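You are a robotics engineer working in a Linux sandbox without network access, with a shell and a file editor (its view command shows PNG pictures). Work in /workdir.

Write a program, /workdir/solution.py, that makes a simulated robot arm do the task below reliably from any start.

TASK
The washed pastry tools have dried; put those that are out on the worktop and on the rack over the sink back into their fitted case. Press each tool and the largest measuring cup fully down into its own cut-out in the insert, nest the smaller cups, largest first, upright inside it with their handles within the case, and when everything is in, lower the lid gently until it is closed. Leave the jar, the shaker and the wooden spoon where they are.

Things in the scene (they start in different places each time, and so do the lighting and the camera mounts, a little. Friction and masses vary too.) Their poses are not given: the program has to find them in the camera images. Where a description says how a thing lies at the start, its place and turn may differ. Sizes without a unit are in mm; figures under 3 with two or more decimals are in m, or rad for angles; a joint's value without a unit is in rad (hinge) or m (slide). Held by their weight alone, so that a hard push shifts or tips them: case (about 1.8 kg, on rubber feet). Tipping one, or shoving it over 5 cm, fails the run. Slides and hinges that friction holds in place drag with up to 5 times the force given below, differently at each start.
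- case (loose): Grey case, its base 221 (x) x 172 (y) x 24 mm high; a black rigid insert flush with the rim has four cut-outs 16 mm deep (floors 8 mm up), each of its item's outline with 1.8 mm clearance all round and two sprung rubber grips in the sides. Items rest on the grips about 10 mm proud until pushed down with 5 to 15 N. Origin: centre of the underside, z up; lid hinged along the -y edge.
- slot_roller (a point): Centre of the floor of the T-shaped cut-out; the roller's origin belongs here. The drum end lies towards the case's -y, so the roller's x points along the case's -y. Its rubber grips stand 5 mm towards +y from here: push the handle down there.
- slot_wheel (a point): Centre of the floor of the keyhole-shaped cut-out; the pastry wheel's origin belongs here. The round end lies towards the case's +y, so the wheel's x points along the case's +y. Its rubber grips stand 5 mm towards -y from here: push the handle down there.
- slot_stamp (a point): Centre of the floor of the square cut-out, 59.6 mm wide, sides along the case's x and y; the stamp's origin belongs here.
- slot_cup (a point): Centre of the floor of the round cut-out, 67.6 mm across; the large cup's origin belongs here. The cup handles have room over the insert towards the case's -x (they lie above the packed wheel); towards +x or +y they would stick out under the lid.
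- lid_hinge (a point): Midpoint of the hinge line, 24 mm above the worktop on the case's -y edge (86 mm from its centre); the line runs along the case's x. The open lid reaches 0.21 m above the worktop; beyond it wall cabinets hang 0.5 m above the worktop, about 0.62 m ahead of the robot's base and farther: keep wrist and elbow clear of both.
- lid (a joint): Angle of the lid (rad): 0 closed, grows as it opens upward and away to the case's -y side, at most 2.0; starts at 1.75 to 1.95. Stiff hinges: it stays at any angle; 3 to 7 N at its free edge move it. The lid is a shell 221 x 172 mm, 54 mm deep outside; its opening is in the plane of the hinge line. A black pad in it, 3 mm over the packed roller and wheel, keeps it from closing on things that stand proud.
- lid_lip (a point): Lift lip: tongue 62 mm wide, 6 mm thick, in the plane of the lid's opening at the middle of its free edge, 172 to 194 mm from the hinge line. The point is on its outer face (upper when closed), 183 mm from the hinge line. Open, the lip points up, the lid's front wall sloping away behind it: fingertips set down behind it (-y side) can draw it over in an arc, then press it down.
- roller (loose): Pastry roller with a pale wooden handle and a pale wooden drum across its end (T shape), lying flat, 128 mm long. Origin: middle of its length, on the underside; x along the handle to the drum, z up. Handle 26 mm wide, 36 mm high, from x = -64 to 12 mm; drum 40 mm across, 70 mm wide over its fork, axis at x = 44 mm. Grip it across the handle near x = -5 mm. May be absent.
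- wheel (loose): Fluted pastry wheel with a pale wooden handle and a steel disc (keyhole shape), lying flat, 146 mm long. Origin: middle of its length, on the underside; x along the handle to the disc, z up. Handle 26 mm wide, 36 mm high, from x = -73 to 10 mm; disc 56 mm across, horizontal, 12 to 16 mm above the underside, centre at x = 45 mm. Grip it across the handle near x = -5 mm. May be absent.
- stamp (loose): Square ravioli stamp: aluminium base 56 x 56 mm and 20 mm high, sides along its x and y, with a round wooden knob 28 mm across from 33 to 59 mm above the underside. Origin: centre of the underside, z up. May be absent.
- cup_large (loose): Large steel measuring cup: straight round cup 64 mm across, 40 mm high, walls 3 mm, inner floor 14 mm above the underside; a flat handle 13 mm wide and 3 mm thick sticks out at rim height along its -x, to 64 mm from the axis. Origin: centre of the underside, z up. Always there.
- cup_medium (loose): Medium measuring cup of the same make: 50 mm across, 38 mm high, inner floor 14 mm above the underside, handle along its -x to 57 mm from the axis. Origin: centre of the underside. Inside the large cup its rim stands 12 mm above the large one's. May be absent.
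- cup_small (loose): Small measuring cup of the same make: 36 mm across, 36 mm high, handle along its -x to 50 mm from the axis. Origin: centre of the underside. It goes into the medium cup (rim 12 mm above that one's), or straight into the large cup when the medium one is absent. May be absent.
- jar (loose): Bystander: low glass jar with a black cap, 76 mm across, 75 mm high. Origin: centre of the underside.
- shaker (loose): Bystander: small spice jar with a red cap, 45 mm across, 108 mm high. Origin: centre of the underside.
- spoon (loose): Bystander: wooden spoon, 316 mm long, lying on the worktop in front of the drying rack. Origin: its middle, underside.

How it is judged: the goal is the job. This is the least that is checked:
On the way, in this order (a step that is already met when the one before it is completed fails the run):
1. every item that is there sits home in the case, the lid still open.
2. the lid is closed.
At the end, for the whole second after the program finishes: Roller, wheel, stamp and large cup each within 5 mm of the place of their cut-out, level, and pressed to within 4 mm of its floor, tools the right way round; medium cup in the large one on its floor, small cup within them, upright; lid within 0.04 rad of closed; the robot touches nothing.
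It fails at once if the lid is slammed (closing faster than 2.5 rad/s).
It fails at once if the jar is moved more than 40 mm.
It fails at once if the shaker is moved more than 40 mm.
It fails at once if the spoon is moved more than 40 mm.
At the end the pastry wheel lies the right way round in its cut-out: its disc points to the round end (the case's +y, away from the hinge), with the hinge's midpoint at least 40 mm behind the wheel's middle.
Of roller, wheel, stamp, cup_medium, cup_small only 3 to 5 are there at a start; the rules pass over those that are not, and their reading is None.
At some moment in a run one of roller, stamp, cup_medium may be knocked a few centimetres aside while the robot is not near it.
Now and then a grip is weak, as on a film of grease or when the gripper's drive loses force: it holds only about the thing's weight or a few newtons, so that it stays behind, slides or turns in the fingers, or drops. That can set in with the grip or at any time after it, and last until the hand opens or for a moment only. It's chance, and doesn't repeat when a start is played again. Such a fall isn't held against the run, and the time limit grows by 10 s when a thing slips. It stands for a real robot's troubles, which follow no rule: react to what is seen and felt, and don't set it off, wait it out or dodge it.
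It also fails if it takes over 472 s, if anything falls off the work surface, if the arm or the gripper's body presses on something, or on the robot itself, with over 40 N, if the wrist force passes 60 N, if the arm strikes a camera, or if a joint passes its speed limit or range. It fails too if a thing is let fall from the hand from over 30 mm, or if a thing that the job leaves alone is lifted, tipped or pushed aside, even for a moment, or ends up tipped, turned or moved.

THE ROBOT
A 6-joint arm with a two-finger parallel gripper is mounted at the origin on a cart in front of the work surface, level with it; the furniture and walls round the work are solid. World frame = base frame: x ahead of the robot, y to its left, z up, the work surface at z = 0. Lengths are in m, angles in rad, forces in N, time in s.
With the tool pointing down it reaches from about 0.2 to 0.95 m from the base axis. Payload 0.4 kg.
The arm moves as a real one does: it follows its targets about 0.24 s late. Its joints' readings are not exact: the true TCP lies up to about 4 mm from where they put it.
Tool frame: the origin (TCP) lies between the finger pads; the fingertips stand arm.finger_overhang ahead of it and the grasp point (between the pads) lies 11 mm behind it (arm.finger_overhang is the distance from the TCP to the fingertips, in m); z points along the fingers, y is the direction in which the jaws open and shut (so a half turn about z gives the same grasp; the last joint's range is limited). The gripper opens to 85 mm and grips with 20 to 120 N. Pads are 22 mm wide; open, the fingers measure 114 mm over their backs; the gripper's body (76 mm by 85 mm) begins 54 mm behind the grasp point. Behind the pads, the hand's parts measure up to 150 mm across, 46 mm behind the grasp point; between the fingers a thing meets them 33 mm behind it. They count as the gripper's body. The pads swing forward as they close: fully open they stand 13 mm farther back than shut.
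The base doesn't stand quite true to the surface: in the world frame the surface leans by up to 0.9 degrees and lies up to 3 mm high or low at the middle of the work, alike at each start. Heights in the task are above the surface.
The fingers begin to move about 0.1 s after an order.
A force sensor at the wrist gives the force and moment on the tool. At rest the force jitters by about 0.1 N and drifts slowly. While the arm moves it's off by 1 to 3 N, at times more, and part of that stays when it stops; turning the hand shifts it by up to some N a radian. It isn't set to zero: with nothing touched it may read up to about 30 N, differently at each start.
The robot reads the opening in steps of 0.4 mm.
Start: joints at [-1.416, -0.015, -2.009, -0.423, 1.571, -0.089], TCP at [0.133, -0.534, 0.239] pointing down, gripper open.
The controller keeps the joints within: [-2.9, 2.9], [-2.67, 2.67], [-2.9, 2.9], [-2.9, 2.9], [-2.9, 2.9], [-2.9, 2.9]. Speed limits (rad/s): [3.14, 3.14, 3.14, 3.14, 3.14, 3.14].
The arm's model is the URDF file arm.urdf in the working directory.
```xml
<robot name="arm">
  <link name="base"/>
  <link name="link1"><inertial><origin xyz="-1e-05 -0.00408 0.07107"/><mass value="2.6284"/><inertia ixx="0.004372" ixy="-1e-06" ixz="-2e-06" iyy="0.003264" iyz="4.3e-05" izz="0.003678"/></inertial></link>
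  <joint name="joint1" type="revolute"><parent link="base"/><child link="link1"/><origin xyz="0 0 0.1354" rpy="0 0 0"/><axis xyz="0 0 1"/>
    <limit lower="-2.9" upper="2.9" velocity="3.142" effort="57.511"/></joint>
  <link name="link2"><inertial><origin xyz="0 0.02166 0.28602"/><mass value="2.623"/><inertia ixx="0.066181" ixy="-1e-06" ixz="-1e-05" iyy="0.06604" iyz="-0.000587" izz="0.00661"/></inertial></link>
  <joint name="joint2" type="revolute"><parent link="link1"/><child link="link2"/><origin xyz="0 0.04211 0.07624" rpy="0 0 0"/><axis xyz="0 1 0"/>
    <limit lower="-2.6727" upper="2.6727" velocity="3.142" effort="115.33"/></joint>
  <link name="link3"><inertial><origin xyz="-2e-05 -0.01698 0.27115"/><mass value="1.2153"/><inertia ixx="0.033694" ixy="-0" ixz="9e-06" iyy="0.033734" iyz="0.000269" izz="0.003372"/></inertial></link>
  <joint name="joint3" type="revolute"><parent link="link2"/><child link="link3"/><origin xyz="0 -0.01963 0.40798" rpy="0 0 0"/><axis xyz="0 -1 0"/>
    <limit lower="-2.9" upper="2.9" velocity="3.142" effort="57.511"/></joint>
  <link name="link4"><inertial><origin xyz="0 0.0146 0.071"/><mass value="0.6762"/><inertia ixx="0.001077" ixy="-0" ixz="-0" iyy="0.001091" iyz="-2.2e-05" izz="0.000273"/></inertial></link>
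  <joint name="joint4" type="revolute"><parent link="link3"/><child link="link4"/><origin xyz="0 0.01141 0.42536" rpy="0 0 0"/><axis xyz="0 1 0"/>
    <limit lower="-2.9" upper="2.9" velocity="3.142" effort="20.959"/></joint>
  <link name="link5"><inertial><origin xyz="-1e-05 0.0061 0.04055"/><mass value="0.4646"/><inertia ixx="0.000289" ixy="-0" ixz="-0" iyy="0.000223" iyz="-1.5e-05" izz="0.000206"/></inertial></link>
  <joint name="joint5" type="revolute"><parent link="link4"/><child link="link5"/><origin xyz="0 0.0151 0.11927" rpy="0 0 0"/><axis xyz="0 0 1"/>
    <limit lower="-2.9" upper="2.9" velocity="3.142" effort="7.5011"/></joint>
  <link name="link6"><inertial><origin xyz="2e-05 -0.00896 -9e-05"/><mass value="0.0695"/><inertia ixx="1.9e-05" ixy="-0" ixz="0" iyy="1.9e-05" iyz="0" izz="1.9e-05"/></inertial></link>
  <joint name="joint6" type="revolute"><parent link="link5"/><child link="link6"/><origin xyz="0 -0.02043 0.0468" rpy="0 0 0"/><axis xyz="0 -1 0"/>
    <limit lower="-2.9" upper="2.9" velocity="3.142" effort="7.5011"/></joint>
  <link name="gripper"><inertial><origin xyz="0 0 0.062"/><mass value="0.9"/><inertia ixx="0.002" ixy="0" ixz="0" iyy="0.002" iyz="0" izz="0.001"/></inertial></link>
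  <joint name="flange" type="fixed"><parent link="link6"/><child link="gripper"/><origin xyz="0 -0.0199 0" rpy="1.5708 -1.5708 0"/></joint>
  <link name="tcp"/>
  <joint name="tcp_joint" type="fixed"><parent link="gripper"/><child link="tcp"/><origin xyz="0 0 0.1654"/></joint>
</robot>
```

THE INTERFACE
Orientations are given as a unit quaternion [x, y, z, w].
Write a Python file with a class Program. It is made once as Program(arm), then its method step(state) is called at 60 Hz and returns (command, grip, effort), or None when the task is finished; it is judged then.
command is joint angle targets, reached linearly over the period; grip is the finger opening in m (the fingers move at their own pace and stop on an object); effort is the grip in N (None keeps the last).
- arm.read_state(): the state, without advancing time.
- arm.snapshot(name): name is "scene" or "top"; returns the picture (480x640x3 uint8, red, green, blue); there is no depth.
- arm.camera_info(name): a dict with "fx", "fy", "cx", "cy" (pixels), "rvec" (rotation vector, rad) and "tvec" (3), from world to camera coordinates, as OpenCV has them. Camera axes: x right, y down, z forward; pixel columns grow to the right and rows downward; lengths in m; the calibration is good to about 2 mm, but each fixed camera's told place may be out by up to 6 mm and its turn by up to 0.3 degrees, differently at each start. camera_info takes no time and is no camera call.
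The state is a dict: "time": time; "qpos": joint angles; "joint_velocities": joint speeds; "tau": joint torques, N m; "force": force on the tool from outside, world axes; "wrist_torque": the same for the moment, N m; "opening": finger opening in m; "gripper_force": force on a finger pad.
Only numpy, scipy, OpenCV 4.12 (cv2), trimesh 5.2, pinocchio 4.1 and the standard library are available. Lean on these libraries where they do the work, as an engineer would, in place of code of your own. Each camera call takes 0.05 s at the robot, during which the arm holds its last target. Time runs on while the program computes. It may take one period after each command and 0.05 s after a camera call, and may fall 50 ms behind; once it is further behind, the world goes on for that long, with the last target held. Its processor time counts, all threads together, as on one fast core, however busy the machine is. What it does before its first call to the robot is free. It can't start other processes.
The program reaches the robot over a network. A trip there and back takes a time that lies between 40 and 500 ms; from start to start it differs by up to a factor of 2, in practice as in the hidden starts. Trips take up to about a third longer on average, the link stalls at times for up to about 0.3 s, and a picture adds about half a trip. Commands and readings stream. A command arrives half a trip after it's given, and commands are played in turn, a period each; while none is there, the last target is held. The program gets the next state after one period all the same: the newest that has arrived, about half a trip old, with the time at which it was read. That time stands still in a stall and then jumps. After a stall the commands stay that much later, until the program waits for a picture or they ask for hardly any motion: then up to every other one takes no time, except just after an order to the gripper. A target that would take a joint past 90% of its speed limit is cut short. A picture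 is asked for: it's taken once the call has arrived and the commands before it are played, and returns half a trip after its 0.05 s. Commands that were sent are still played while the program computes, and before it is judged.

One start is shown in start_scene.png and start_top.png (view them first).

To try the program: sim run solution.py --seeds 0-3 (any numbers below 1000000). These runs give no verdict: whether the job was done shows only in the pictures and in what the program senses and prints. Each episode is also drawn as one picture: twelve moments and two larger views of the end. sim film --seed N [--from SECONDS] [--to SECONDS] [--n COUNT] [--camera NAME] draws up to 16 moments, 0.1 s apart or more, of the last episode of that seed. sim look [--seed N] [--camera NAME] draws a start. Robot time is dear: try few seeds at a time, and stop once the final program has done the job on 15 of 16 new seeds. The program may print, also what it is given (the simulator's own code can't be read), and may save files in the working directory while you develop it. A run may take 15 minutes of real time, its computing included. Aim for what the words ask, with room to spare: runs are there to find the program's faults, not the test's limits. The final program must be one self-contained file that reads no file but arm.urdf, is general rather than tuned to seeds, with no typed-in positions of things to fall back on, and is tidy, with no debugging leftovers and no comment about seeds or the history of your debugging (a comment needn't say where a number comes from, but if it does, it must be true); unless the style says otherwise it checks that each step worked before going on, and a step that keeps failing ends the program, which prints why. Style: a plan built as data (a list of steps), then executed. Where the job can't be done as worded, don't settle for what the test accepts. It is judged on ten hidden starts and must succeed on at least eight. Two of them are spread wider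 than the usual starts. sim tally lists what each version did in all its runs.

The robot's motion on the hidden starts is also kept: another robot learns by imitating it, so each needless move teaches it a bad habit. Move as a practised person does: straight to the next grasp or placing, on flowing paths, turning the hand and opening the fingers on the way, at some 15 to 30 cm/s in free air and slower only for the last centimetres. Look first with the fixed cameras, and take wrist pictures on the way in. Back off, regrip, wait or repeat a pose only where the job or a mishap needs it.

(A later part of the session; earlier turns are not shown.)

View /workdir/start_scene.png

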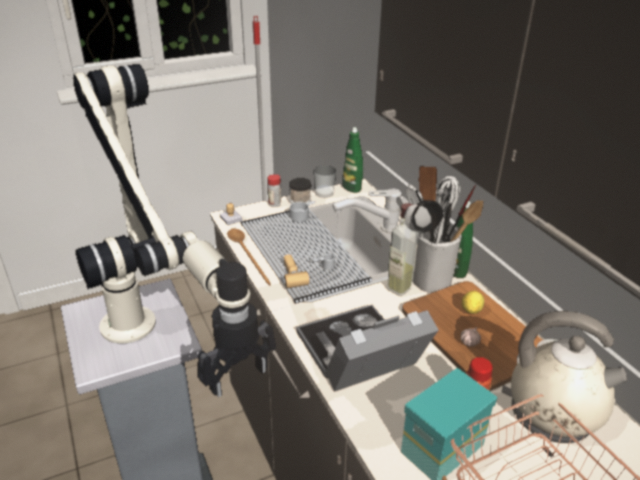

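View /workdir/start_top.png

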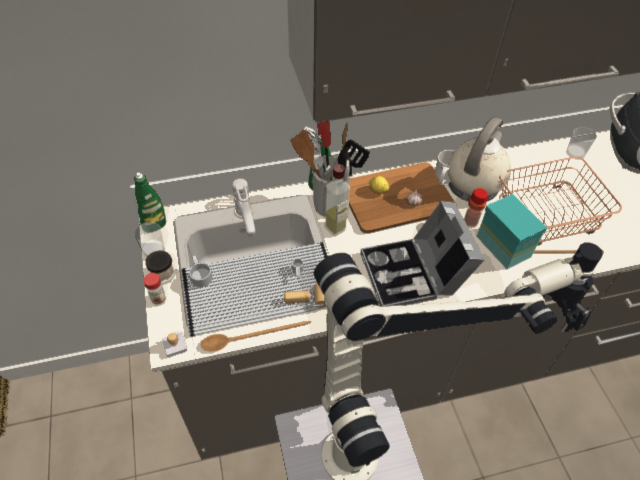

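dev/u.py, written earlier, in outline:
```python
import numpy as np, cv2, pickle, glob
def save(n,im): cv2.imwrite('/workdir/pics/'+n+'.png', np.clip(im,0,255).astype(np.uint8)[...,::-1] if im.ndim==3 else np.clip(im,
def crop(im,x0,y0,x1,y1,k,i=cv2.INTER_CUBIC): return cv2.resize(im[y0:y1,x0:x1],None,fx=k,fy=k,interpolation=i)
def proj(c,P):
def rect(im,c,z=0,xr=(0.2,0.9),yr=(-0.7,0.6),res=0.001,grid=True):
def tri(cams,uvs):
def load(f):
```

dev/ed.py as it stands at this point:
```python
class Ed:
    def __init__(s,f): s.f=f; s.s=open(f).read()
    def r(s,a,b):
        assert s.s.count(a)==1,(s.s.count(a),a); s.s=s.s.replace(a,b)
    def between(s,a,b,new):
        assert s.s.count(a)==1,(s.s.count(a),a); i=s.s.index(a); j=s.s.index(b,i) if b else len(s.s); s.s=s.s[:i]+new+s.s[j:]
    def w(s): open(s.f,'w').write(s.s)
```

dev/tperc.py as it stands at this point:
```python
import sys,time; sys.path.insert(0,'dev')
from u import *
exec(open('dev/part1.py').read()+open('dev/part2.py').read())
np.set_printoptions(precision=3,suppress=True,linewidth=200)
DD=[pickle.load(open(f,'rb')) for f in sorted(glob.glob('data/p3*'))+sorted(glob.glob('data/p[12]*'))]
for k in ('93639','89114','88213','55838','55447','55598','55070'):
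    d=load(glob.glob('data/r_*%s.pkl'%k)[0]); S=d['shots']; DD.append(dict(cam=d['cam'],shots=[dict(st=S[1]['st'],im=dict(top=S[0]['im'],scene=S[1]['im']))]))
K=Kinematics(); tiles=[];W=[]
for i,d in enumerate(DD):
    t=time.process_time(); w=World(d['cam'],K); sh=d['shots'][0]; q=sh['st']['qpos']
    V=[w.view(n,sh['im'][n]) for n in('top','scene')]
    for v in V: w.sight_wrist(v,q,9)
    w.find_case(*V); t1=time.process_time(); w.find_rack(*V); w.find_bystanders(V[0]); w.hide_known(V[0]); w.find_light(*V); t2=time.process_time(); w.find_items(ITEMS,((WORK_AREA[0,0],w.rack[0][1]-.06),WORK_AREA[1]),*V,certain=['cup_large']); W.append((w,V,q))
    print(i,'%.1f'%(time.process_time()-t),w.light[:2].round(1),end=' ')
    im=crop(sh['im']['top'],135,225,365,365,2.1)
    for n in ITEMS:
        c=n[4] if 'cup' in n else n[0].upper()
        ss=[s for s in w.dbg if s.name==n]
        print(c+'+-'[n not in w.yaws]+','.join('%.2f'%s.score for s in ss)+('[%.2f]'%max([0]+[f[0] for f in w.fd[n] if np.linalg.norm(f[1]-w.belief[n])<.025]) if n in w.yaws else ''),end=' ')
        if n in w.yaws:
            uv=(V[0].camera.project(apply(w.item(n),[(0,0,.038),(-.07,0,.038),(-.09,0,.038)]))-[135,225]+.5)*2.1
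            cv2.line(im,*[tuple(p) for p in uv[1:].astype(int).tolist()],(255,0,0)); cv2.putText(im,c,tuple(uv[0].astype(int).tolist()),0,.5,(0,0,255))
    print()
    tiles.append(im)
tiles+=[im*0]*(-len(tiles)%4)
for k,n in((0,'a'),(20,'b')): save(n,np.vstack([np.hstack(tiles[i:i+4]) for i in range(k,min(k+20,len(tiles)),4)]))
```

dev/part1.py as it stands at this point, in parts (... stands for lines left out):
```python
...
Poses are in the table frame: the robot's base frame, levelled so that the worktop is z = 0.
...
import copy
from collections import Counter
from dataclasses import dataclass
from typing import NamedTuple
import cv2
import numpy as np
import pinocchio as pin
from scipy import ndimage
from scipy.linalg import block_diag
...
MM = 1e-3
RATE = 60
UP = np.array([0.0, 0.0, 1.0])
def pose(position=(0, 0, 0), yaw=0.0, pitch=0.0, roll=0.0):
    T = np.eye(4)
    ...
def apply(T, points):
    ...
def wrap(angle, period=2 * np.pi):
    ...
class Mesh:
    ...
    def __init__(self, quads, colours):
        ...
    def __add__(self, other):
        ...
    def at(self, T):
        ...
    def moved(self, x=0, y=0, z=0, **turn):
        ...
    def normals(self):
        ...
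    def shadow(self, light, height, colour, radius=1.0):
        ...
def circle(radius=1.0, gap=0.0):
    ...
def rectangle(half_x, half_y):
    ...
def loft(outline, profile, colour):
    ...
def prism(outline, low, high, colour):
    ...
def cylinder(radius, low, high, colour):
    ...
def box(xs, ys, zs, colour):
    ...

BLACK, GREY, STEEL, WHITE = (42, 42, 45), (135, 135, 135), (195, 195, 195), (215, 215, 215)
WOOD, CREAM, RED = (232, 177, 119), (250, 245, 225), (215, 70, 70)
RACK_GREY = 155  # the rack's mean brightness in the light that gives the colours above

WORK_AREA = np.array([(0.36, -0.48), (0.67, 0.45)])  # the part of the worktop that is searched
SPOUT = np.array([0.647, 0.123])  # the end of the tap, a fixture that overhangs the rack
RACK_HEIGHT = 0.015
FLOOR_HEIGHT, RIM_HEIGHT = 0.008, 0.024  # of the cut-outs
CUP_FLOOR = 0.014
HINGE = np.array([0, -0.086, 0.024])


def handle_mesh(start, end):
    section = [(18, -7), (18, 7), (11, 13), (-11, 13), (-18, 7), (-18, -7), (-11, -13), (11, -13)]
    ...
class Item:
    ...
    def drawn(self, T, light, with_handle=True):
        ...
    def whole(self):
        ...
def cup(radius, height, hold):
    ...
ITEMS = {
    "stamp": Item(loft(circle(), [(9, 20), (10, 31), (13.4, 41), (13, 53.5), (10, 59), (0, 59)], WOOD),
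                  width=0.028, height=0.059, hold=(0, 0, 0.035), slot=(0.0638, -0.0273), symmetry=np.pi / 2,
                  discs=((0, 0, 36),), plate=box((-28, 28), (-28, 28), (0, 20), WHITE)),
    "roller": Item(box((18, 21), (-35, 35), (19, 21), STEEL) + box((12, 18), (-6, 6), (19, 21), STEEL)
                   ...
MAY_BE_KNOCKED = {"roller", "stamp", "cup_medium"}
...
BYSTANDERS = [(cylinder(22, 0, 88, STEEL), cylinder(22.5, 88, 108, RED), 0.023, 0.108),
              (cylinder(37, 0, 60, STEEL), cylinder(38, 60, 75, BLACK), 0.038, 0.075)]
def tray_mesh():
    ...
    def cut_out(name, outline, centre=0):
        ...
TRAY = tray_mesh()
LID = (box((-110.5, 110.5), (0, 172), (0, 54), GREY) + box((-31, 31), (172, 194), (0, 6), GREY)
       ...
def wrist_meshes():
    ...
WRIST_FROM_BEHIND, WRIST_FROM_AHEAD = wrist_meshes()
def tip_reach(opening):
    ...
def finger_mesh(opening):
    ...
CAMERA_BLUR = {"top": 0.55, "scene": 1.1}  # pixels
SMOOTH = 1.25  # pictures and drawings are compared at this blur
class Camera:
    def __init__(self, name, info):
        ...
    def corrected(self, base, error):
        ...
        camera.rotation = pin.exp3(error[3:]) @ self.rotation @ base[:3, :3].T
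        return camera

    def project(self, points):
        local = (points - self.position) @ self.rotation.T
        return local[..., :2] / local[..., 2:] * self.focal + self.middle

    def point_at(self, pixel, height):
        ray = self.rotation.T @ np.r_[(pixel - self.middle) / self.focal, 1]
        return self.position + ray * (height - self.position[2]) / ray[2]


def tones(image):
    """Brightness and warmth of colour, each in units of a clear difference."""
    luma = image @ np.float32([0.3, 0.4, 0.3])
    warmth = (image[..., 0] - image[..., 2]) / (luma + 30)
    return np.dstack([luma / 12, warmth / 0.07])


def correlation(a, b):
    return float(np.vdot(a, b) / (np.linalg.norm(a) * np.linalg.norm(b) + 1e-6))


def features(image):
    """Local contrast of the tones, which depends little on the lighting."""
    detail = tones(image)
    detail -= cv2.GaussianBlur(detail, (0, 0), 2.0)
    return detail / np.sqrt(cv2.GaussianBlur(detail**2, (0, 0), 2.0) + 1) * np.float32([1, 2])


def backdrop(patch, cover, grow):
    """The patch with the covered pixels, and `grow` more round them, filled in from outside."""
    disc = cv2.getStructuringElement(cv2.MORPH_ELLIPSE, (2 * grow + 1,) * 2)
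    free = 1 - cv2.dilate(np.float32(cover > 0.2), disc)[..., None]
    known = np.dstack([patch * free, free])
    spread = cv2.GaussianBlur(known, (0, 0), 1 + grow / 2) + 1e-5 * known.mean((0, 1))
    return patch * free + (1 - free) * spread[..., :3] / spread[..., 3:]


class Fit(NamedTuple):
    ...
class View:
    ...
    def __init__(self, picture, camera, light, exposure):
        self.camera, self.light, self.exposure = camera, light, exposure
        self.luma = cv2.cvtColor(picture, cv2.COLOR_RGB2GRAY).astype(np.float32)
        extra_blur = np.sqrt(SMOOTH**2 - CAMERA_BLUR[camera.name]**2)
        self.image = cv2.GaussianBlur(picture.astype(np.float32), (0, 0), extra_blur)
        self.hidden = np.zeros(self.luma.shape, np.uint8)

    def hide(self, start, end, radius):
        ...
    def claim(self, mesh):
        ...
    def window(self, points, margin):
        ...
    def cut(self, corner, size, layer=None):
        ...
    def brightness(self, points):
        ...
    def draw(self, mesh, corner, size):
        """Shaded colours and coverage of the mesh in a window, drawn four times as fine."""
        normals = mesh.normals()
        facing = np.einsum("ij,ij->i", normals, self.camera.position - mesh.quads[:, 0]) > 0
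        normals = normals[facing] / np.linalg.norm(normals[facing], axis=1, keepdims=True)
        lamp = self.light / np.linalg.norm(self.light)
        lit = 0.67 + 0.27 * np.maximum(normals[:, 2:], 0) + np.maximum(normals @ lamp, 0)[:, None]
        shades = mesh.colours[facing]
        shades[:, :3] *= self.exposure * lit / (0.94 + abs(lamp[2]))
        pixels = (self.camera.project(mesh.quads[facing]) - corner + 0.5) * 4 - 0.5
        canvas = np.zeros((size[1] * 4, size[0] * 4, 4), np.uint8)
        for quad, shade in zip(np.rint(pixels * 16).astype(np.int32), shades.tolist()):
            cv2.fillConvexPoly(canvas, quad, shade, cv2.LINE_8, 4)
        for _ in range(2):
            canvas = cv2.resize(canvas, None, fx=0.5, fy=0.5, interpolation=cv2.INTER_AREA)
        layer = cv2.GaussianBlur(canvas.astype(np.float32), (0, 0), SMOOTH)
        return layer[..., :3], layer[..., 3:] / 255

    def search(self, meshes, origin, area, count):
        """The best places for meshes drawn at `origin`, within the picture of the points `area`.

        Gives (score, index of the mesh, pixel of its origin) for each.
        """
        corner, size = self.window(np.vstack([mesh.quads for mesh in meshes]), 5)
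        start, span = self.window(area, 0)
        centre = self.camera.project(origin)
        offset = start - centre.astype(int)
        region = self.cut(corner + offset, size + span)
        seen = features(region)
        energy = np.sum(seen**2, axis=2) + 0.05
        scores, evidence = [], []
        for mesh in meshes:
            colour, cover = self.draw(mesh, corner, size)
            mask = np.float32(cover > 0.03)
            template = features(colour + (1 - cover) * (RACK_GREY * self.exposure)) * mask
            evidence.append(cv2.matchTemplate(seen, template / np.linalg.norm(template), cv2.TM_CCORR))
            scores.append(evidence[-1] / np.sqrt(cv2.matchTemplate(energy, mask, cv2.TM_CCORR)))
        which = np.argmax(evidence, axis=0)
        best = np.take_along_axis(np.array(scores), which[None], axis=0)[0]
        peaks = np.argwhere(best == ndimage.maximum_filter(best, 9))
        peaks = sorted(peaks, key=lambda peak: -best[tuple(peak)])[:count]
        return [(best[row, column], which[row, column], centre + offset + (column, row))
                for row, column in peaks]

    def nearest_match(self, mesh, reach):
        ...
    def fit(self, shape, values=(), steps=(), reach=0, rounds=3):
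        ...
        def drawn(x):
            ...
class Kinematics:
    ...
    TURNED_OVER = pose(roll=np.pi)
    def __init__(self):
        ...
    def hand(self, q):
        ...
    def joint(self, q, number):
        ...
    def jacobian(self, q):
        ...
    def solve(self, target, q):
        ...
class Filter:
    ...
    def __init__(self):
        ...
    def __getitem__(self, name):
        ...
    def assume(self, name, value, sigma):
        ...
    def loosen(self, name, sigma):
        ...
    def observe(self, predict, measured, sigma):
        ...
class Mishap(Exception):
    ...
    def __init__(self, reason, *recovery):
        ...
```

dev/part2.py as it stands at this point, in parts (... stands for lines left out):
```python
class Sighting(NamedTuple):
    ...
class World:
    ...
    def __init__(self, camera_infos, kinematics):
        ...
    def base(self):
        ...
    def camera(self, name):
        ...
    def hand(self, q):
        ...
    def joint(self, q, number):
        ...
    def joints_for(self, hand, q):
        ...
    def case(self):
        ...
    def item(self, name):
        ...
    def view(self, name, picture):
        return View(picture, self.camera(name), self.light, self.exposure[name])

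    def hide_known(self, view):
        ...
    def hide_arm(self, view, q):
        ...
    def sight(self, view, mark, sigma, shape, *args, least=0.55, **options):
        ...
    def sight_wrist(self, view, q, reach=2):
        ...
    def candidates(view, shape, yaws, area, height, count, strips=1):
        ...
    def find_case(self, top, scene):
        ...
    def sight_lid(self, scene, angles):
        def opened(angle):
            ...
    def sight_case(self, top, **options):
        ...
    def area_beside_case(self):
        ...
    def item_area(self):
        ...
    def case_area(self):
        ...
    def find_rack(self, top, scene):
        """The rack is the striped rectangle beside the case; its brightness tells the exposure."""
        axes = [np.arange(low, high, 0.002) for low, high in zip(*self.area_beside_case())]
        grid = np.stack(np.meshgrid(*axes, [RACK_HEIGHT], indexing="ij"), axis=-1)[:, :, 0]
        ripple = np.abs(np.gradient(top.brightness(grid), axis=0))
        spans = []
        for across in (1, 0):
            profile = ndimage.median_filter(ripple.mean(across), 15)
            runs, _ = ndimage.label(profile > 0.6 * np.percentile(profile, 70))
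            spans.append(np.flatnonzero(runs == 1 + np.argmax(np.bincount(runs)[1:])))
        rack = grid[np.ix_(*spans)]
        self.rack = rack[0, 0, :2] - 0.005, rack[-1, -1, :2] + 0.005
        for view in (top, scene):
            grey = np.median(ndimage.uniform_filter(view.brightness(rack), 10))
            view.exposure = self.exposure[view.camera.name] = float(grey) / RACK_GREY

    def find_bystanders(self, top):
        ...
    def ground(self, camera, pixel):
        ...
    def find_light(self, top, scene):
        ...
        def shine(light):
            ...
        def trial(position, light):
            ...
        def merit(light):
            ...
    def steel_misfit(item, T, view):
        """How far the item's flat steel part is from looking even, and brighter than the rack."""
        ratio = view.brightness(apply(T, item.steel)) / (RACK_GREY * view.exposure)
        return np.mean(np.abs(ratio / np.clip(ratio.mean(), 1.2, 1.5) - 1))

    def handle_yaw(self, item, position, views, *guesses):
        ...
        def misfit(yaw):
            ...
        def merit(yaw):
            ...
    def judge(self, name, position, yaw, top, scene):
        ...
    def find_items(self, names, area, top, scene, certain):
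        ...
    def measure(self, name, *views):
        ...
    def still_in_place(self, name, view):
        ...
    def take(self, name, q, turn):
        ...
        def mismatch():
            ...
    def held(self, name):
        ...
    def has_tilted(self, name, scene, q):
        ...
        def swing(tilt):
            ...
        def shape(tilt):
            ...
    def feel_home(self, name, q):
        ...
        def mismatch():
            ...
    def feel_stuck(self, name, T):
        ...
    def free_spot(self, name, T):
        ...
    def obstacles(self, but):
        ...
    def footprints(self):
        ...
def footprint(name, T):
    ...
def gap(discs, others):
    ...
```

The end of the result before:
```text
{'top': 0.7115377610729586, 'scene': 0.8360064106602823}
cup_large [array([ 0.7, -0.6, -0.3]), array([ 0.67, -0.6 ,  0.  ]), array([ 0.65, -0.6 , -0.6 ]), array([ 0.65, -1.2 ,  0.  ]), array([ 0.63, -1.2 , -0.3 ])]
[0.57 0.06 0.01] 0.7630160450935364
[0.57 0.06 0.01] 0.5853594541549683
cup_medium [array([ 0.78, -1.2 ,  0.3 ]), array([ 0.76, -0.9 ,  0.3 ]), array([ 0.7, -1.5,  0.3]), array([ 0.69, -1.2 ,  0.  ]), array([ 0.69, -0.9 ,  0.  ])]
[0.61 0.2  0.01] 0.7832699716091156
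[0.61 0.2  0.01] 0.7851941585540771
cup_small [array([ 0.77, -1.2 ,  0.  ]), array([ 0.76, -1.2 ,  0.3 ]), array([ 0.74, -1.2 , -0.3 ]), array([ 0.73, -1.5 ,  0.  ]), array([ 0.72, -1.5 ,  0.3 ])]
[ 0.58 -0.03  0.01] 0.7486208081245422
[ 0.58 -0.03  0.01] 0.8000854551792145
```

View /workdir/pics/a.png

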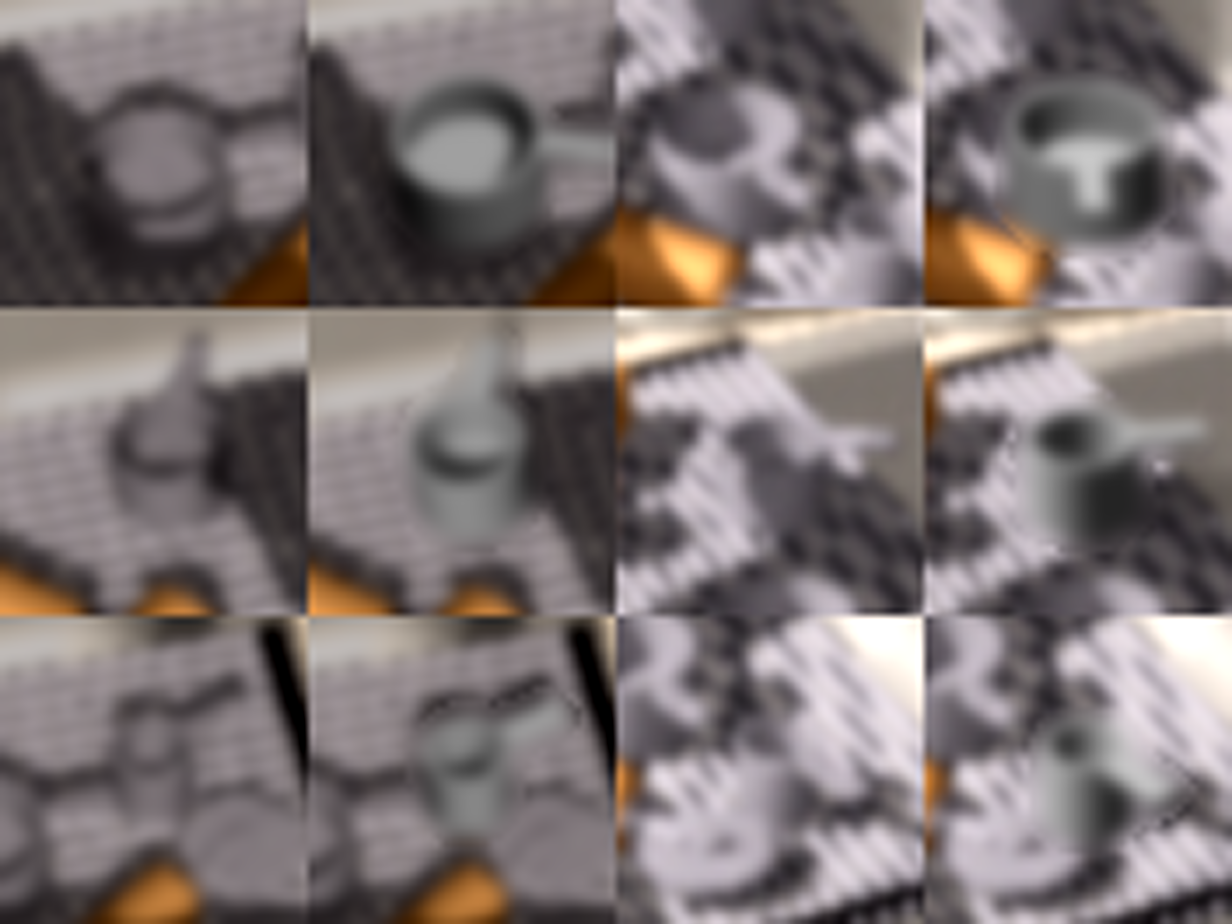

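```bash
cd /workdir && cat > dev/tperc.py <<'E'
import os; os.environ['OMP_NUM_THREADS']=os.environ['OPENBLAS_NUM_THREADS']='1'
import sys,time; sys.path.insert(0,'dev')
from u import *
from multiprocessing import Pool
exec(open('dev/part1.py').read()+open('dev/part2.py').read())
if not os.path.exists('data/starts.pk'):
    DD=[pickle.load(open(f,'rb')) for f in sorted(glob.glob('data/p3*'))+sorted(glob.glob('data/p[12]*'))]
    DD=[dict(cam=d['cam'],shots=d['shots'][:1]) for d in DD]
    for k in open('dev/starts.txt').read().split():
        d=load(glob.glob('data/r_*%s.pkl'%k)[0]); S=d['shots']; DD.append(dict(cam=d['cam'],shots=[dict(st=S[1]['st'],im=dict(top=S[0]['im'],scene=S[1]['im']))]))
    pickle.dump(DD,open('data/starts.pk','wb'))
DD=pickle.load(open('data/starts.pk','rb')); K=Kinematics()
REF=pickle.load(open('data/ref.pk','rb')) if os.path.exists('data/ref.pk') else {}
def one(i):
    d=DD[i]; t=time.process_time(); w=World(d['cam'],K); sh=d['shots'][0]; q=sh['st']['qpos']
    V=[w.view(n,sh['im'][n]) for n in('top','scene')]
    for v in V: w.sight_wrist(v,q,9)
    w.find_case(*V); w.find_rack(*V); w.find_bystanders(V[0]); w.hide_known(V[0]); w.find_light(*V); w.find_items(ITEMS,w.item_area(),*V,certain=['cup_large'])
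    o='%d %.1f %s '%(i,time.process_time()-t,w.light[:2].round(1))
    im=crop(sh['im']['top'],135,225,365,365,2.1); res={n:np.r_[w.belief[n],w.yaws[n]] for n in w.yaws}
    for n in ITEMS:
        c=n[4] if 'cup' in n else n[0].upper(); ss=[s.score for s in w.dbg if s.name==n]
        o+=c+'+-'[n not in w.yaws]+('%.2f'%max(ss) if ss else '')
        if i in REF:
            if (n in REF[i])!=(n in res): o+='!!!'
            elif n in res:
                e=res[n]-REF[i][n]; a=abs(wrap(e[3],ITEMS[n].symmetry))
                if np.linalg.norm(e[:3])>.0012 or a>(.12 if 'cup' in n else .03): o+='(%.1fmm %.2f)'%(np.linalg.norm(e[:3])*1e3,a)
        o+=' '
        if n in w.yaws:
            uv=(V[0].camera.project(apply(w.item(n),[(0,0,.038),(-.07,0,.038),(-.09,0,.038)]))-[135,225]+.5)*2.1
            cv2.line(im,*[tuple(p) for p in uv[1:].astype(int).tolist()],(255,0,0)); cv2.putText(im,c,tuple(uv[0].astype(int).tolist()),0,.5,(0,0,255))
    if 'ratio' in sys.argv: o+=str(np.array([np.median([v.brightness(apply(w.item(n),ITEMS[n].steel)).mean() for n in w.yaws if ITEMS[n].steel is not None])/RACK_GREY/v.exposure for v in V]))
    return o,im,res
I=[int(a) for a in sys.argv[1:] if a.isdigit()] or range(len(DD))
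R=Pool(4).map(one,I,1)
for r in R: print(r[0])
if 'save' in sys.argv: pickle.dump({i:r[2] for i,r in zip(I,R)},open('data/ref.pk','wb'))
tiles=[r[1] for r in R][-12:]; tiles+=[tiles[0]*0]*(-len(tiles)%3)
save('a',np.vstack([np.hstack(tiles[i:i+3]) for i in range(0,len(tiles),3)]))
E
echo 93639 89114 88213 55838 55447 55598 55070 43227 43964 > dev/starts.txt; python3 dev/tperc.py ratio save | awk '{print}' | sed -E 's/\] S.*\[/] [/'
```

```text
0 3.1 [0.6 0.7] [1.28 1.31]
1 3.4 [-0.  -0.1] [1.27 1.24]
2 3.3 [-0. -0.] [1.2  1.22]
3 3.5 [ 0.1 -0.1] [1.04 1.15]
4 3.0 [ 0.  -0.1] [1.21 1.18]
5 3.1 [0.2 0. ] [1.17 1.14]
6 2.9 [0. 0.] [1.15 1.13]
7 3.3 [ 0.1 -0.1] [1.29 1.22]
8 3.3 [0.2 0. ] [1.09 1.12]
9 3.4 [-0.3 -1. ] [1.03 1.05]
10 3.0 [-0.   0.1] [1.2 1.2]
11 3.7 [ 0.1 -0.3] [1.22 1.19]
12 3.8 [0.4 1.2] [1.21 1.26]
13 3.0 [0.2 0. ] [1.26 1.16]
14 3.0 [0.  0.1] [1.09 1.16]
15 3.6 [1.  0.2] [1.39 1.26]
16 3.5 [ 0.1 -0.2] [1.27 1.23]
17 3.0 [-0.1 -0.1] [1.14 1.13]
18 3.3 [ 0.2 -0.1] [1.26 1.17]
19 3.3 [ 0.1 -0.6] [1.2  1.18]
20 3.0 [-0.  -0.1] [1.21 1.19]
21 3.4 [ 0.1 -0.1] [1.33 1.22]
22 3.2 [ 0.1 -0.4] [1.24 1.16]
23 3.3 [ 0.1 -0.2] [1.21 1.2 ]
24 3.2 [0.1 0.2] [1.19 1.14]
25 3.2 [ 0.1 -0.2] [1.2  1.15]
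26 3.0 [0. 0.] [1.14 1.15]
27 3.2 [0.1 0.6] [1.24 1.17]
28 3.2 [0.1 0.1] [1.18 1.16]
29 3.2 [0.1 0. ] [1.2  1.17]
30 3.2 [-0.  -0.1] [1.23 1.24]
31 3.1 [ 0.1 -0.1] [1.19 1.19]
32 3.1 [0.  0.1] [1.19 1.12]
33 3.2 [-0.1 -0.2] [1.06 1.06]
34 3.0 [0.2 0. ] [1.26 1.2 ]
35 3.0 [0.3 0.1] [1.21 1.3 ]
36 3.2 [-0.  -0.2] [1.24 1.18]
37 2.8 [0.2 0.2] [1.28 1.22]
38 3.2 [0.  0.2] [1.2  1.21]
39 3.0 [ 0.1 -0.1] [1.14 1.15]
40 3.1 [0.1 0.1] [1.21 1.21]
41 3.8 [-0.4  0.6] [1.15 1.15]
42 3.2 [-0.  -0.6] [1.27 1.23]
43 4.2 [-0.7 -0.1] [1.13 1.07]
```

```bash
cd /workdir && cp dev/part1.py dev/part1.bak; cp dev/part2.py dev/part2.bak; python3 - <<'E'
import sys; sys.path.insert(0,'dev')
from ed import Ed
e=Ed('dev/part1.py')
e.r("RACK_HEIGHT = 0.015\n","RACK_HEIGHT, RACK_PITCH = 0.015, 0.012  # its rods run along y\n")
e.between("    def point_at","def correlation",'''    def point_at(self, pixels, height):
        rays = (pixels - self.middle) / self.focal @ self.rotation[:2] + self.rotation[2]
        return self.position + rays * (height - self.position[2]) / rays[..., 2:]


# Images have four channels: red, green, blue, and whether the rack's stripes show (0 to 1).

def tones(image):
    """Brightness, warmth of colour and stripes, each in units of a clear difference."""
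    luma = image @ np.float32([0.3, 0.4, 0.3, 0])
    warmth = (image[..., 0] - image[..., 2]) / (luma + 30)
    return np.dstack([luma / 12, warmth / 0.07, image[..., 3] / 0.2])


''')
e.r("np.float32([1, 2])","np.float32([1, 2, 1])")
e.r("spread[..., :3] / spread[..., 3:]","spread[..., :-1] / spread[..., -1:]")
e.r('''        self.image = cv2.GaussianBlur(picture.astype(np.float32), (0, 0), extra_blur)
        self.hidden = np.zeros(self.luma.shape, np.uint8)
''','''        self.image = cv2.GaussianBlur(np.dstack([picture, np.zeros_like(self.luma)]), (0, 0), extra_blur)
        self.hidden = np.zeros(self.luma.shape, np.uint8)

    def find_stripes(self, rack):
        """Mark where the rack's rods show; this outlines even things that are as grey as the rack."""
        (near, right), (far, left) = rack
        outline = np.array([(x, y, RACK_HEIGHT) for x in (near, far) for y in (right, left)])
        (column, row), (width, height) = window = self.window(outline, 8)
        rows, columns = np.mgrid[row:row + height, column:column + width]
        places = self.camera.point_at(np.dstack([columns, rows]), RACK_HEIGHT)[..., :2]
        inside = np.all((rack[0] < places) & (places < rack[1]), axis=2)
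        ripple = np.log(self.cut(*window, self.luma) + 10)
        ripple = (ripple - cv2.GaussianBlur(ripple, (0, 0), 1.2)) * inside
        wave = ripple * np.exp(2j * np.pi * places[..., 0] / RACK_PITCH)
        local, around = (ndimage.gaussian_filter(wave, blur) for blur in (1.6, 12))
        strength = (local * around.conj()).real / (abs(around) * (abs(around) + abs(around).mean()) + 1e-9)
        self.image[rows, columns, 3] = cv2.GaussianBlur(np.clip(2.2 * strength - 0.25, 0, 1), (0, 0), 0.8)

    def lighting(self):
        """How bright level faces are: lit from the robot's side, the rack overstates the exposure."""
        return self.exposure * (1 + 0.14 * self.light[0])
''')
e.r("*= self.exposure * lit","*= self.lighting() * lit")
e.r("return layer[..., :3], layer","return layer * np.float32([1, 1, 1, 0]), layer")
e.r('''        scores, evidence = [], []
''','''        ground = np.float32([RACK_GREY * self.exposure] * 3 + [region[..., 3].mean() > 0.1])
        scores, evidence = [], []
''')
e.r("(1 - cover) * (RACK_GREY * self.exposure))","(1 - cover) * ground)")
e.w()
e=Ed('dev/part2.py')
e.r('''        return View(picture, self.camera(name), self.light, self.exposure[name])
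''','''        view = View(picture, self.camera(name), self.light, self.exposure[name])
        if self.rack and name == "top":
            view.find_stripes(self.rack)
        return view
''')
e.r('''float(grey) / RACK_GREY
''','''float(grey) / RACK_GREY
        top.find_stripes(self.rack)
''')
e.r("(RACK_GREY * view.exposure)","(RACK_GREY * view.lighting())")
e.w()
E
python3 dev/tperc.py
```

```text
0 3.6 [0.7 0.7] S+0.91 R+0.93 W- l+0.83 m- s+0.87 
1 3.9 [-0.  -0.1] S+0.93 R+0.90 W+0.83 l+0.85 m+0.84 s+0.88 
2 3.7 [-0.1 -0.1] S+0.94 R+0.89 W+0.92 l+0.88 m+0.88 s+0.90 
3 3.8 [-0.2 -0.1] S+0.91 R+0.91 W- l+0.86 m- s+0.82 
4 3.3 [-0.  -0.2] S- R- W+0.88 l+0.92 m+0.90 s+0.90 
5 3.5 [0.2 0. ] S+0.91 R- W+0.82 l+0.84 m+0.85 s- 
6 3.4 [-0.1  0.1] S+0.94 R+0.91 W- l+0.91 m+0.84 s+0.87 
7 4.0 [ 0.1 -0.1] S+0.95 R+0.91 W+0.92 l+0.80 m+0.89 s+0.87 
8 3.7 [-0.  -0.1] S+0.94 R+0.88 W+0.92 l+0.89 m+0.83(1.7mm 0.02) s+0.80(0.5mm 2.44) 
9 3.8 [-0.4 -1. ] S+0.90 R- W-0.65 l+0.83(0.3mm 0.40) m+0.82 s+0.77 
10 3.7 [-0.   0.1] S- R+0.91 W+0.89 l+0.91 m- s+0.86 
11 4.0 [ 0.1 -0.3] S+0.94 R+0.91 W+0.90 l+0.81 m- s+0.87 
12 3.7 [0.4 1.2] S- R+0.90 W+0.89 l+0.82 m-!!! s+0.77!!! 
13 3.4 [0.2 0. ] S+0.93 R- W+0.89 l+0.94 m+0.91 s- 
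14 3.4 [-0.2  0.1] S+0.94 R+0.90 W+0.91 l+0.88 m- s- 
15 4.0 [1.1 0.1] S+0.78 R- W+0.90 l+0.85 m+0.84 s- 
16 3.6 [ 0.1 -0.2] S+0.94 R+0.90 W- l+0.91 m+0.87 s-0.39 
17 3.5 [-0.1  0. ] S- R+0.91 W+0.88 l+0.86 m+0.86 s+0.88 
18 3.8 [ 0.2 -0.1] S+0.94 R+0.92 W+0.88 l+0.90 m+0.84 s+0.92 
19 3.6 [ 0.1 -0.6] S+0.93 R-0.19 W+0.88 l+0.84 m- s+0.80 
20 3.7 [-0.  -0.1] S+0.95 R+0.87 W+0.92 l+0.89 m+0.89 s+0.85 
21 3.4 [ 0.2 -0.1] S- R+0.90 W- l+0.86 m+0.87 s+0.89 
22 3.8 [ 0.1 -0.5] S+0.94 R+0.91 W+0.88 l+0.87 m+0.87 s+0.85 
23 3.5 [ 0.1 -0.2] S+0.89 R+0.89 W+0.90 l+0.89 m- s- 
24 3.6 [0.  0.2] S+0.94 R+0.91 W+0.92 l+0.90 m+0.88 s+0.88 
25 3.6 [ 0.1 -0.1] S+0.91 R+0.89 W- l+0.85 m- s+0.88 
26 3.4 [0. 0.] S+0.96 R+0.85 W- l+0.90 m+0.84 s- 
27 3.9 [0.1 0.5] S+0.93 R+0.91 W+0.86 l+0.87 m- s+0.83(1.3mm 0.03) 
28 3.6 [0. 0.] S+0.91 R-0.15 W+0.92 l+0.89 m+0.89 s+0.90 
29 3.7 [0.1 0. ] S+0.92 R+0.88 W+0.90 l+0.84 m+0.89 s+0.91 
30 3.5 [-0.  -0.1] S- R+0.90 W+0.91 l+0.90 m- s+0.87 
31 3.2 [0. 0.] S+0.94 R+0.91 W+0.89 l+0.83 m-0.52 s+0.86 
32 3.6 [-0.   0.1] S+0.93 R+0.91 W+0.87 l+0.89 m- s+0.86 
33 3.7 [-0.  -0.2] S+0.92 R+0.92 W+0.92 l+0.81 m- s+0.84 
34 3.7 [0.2 0. ] S+0.95 R+0.92 W+0.85 l+0.87 m+0.91 s+0.89 
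35 3.5 [0.3 0.1] S- R+0.89 W+0.89 l+0.84 m+0.86 s- 
36 3.7 [-0.  -0.2] S+0.96 R+0.91 W+0.86 l+0.84 m- s+0.91 
37 3.7 [0.2 0.2] S- R+0.90 W-0.47 l+0.85 m+0.89 s+0.87 
38 3.7 [0.  0.2] S- R+0.88 W+0.89 l+0.91 m+0.91 s- 
39 3.3 [-0.  -0.1] S- R+0.92 W+0.85 l+0.92 m+0.85 s+0.88 
40 3.7 [0.  0.1] S+0.95 R- W+0.91 l+0.93 m+0.92 s+0.87 
41 4.0 [-0.7  0.4] S+0.93 R+0.87 W+0.89 l+0.85 m+0.80 s+0.83 
42 4.3 [ 0.1 -0.6] S+0.90 R+0.89 W+0.82 l+0.81 m+0.86 s+0.85 
43 3.8 [-1.1  0.1] S+0.84 R+0.89 W+0.84 l+0.67(18.6mm 0.57) m- s+0.75!!!
```

```bash
cd /workdir && sed -i 's/np.float32(\[1, 2, 1\])/np.float32([1, 2, 0])/' dev/part1.py; python3 dev/tperc.py 3 8 9 12 15 27 31 33 41 42 43; sed -i 's/np.float32(\[1, 2, 0\])/np.float32([1, 2, 0.5])/' dev/part1.py; python3 dev/tperc.py 3 8 9 12 15 27 31 33 41 42 43
```

View /workdir/pics/a.png

```text
3 3.5 [-0.2 -0.1] S+0.91 R+0.92 W- l+0.81 m- s+0.85 
8 3.7 [-0.2 -0. ] S+0.93 R+0.89 W+0.93 l+0.93 m+0.85 s+0.87(0.9mm 2.74) 
9 3.9 [-0.4 -1. ] S+0.90 R- W-0.65 l+0.85(0.6mm 0.40) m+0.85 s+0.80 
12 4.1 [0.4 1.2] S- R+0.91 W+0.90 l+0.85 m+0.86 s-0.46 
15 3.9 [1.1 0.1] S+0.78 R-0.28 W+0.91 l+0.89 m+0.88 s- 
27 4.0 [0.1 0.6] S+0.93 R+0.92 W+0.88 l+0.84 m-0.50 s+0.84 
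31 3.5 [0. 0.] S+0.94 R+0.92 W+0.90 l-!!! m+0.77!!! s+0.90 
33 4.0 [-0.1 -0.2] S+0.93 R+0.92 W+0.94 l+0.88 m- s+0.87 
41 4.0 [-0.8  0.3] S+0.94 R+0.89 W+0.90 l+0.90 m+0.90 s+0.87 
42 4.2 [ 0.  -0.6] S+0.90 R+0.90 W+0.85 l+0.84 m+0.90 s+0.89 
43 4.0 [-0.7 -0.1] S+0.83 R+0.90 W+0.87 l-0.62!!! m-0.51 s- 
3 3.5 [-0.1 -0.1] S+0.91 R+0.92 W- l+0.81 m- s+0.84 
8 3.8 [-0.1 -0.1] S+0.94 R+0.88 W+0.92 l+0.92 m+0.84 s+0.82(1.0mm 2.69) 
9 3.7 [-0.4 -1. ] S+0.90 R- W-0.66 l+0.84(0.4mm 0.40) m+0.84 s+0.79 
12 3.8 [0.4 1.2] S- R+0.91 W+0.90 l+0.84 m+0.85 s-0.27 
15 3.8 [1.1 0.1] S+0.78 R-0.29 W+0.91 l+0.87 m+0.86 s- 
27 3.6 [0.1 0.6] S+0.93 R+0.92 W+0.87 l+0.82 m-0.50 s+0.84 
31 3.6 [0. 0.] S+0.94 R+0.92 W+0.90 l-!!! m+0.77!!! s+0.89 
33 3.9 [-0.1 -0.2] S+0.93 R+0.92 W+0.93 l+0.84 m- s+0.86 
41 3.8 [-0.8  0.3] S+0.94 R+0.88 W+0.90 l+0.88 m+0.88 s+0.85 
42 3.8 [ 0.1 -0.6] S+0.90 R+0.90 W+0.84 l+0.83 m+0.89 s+0.88 
43 3.8 [-1.1  0.2] S+0.84 R+0.90 W+0.86 l+0.68(18.3mm 0.55) m+0.73!!! s+0.73!!!
```

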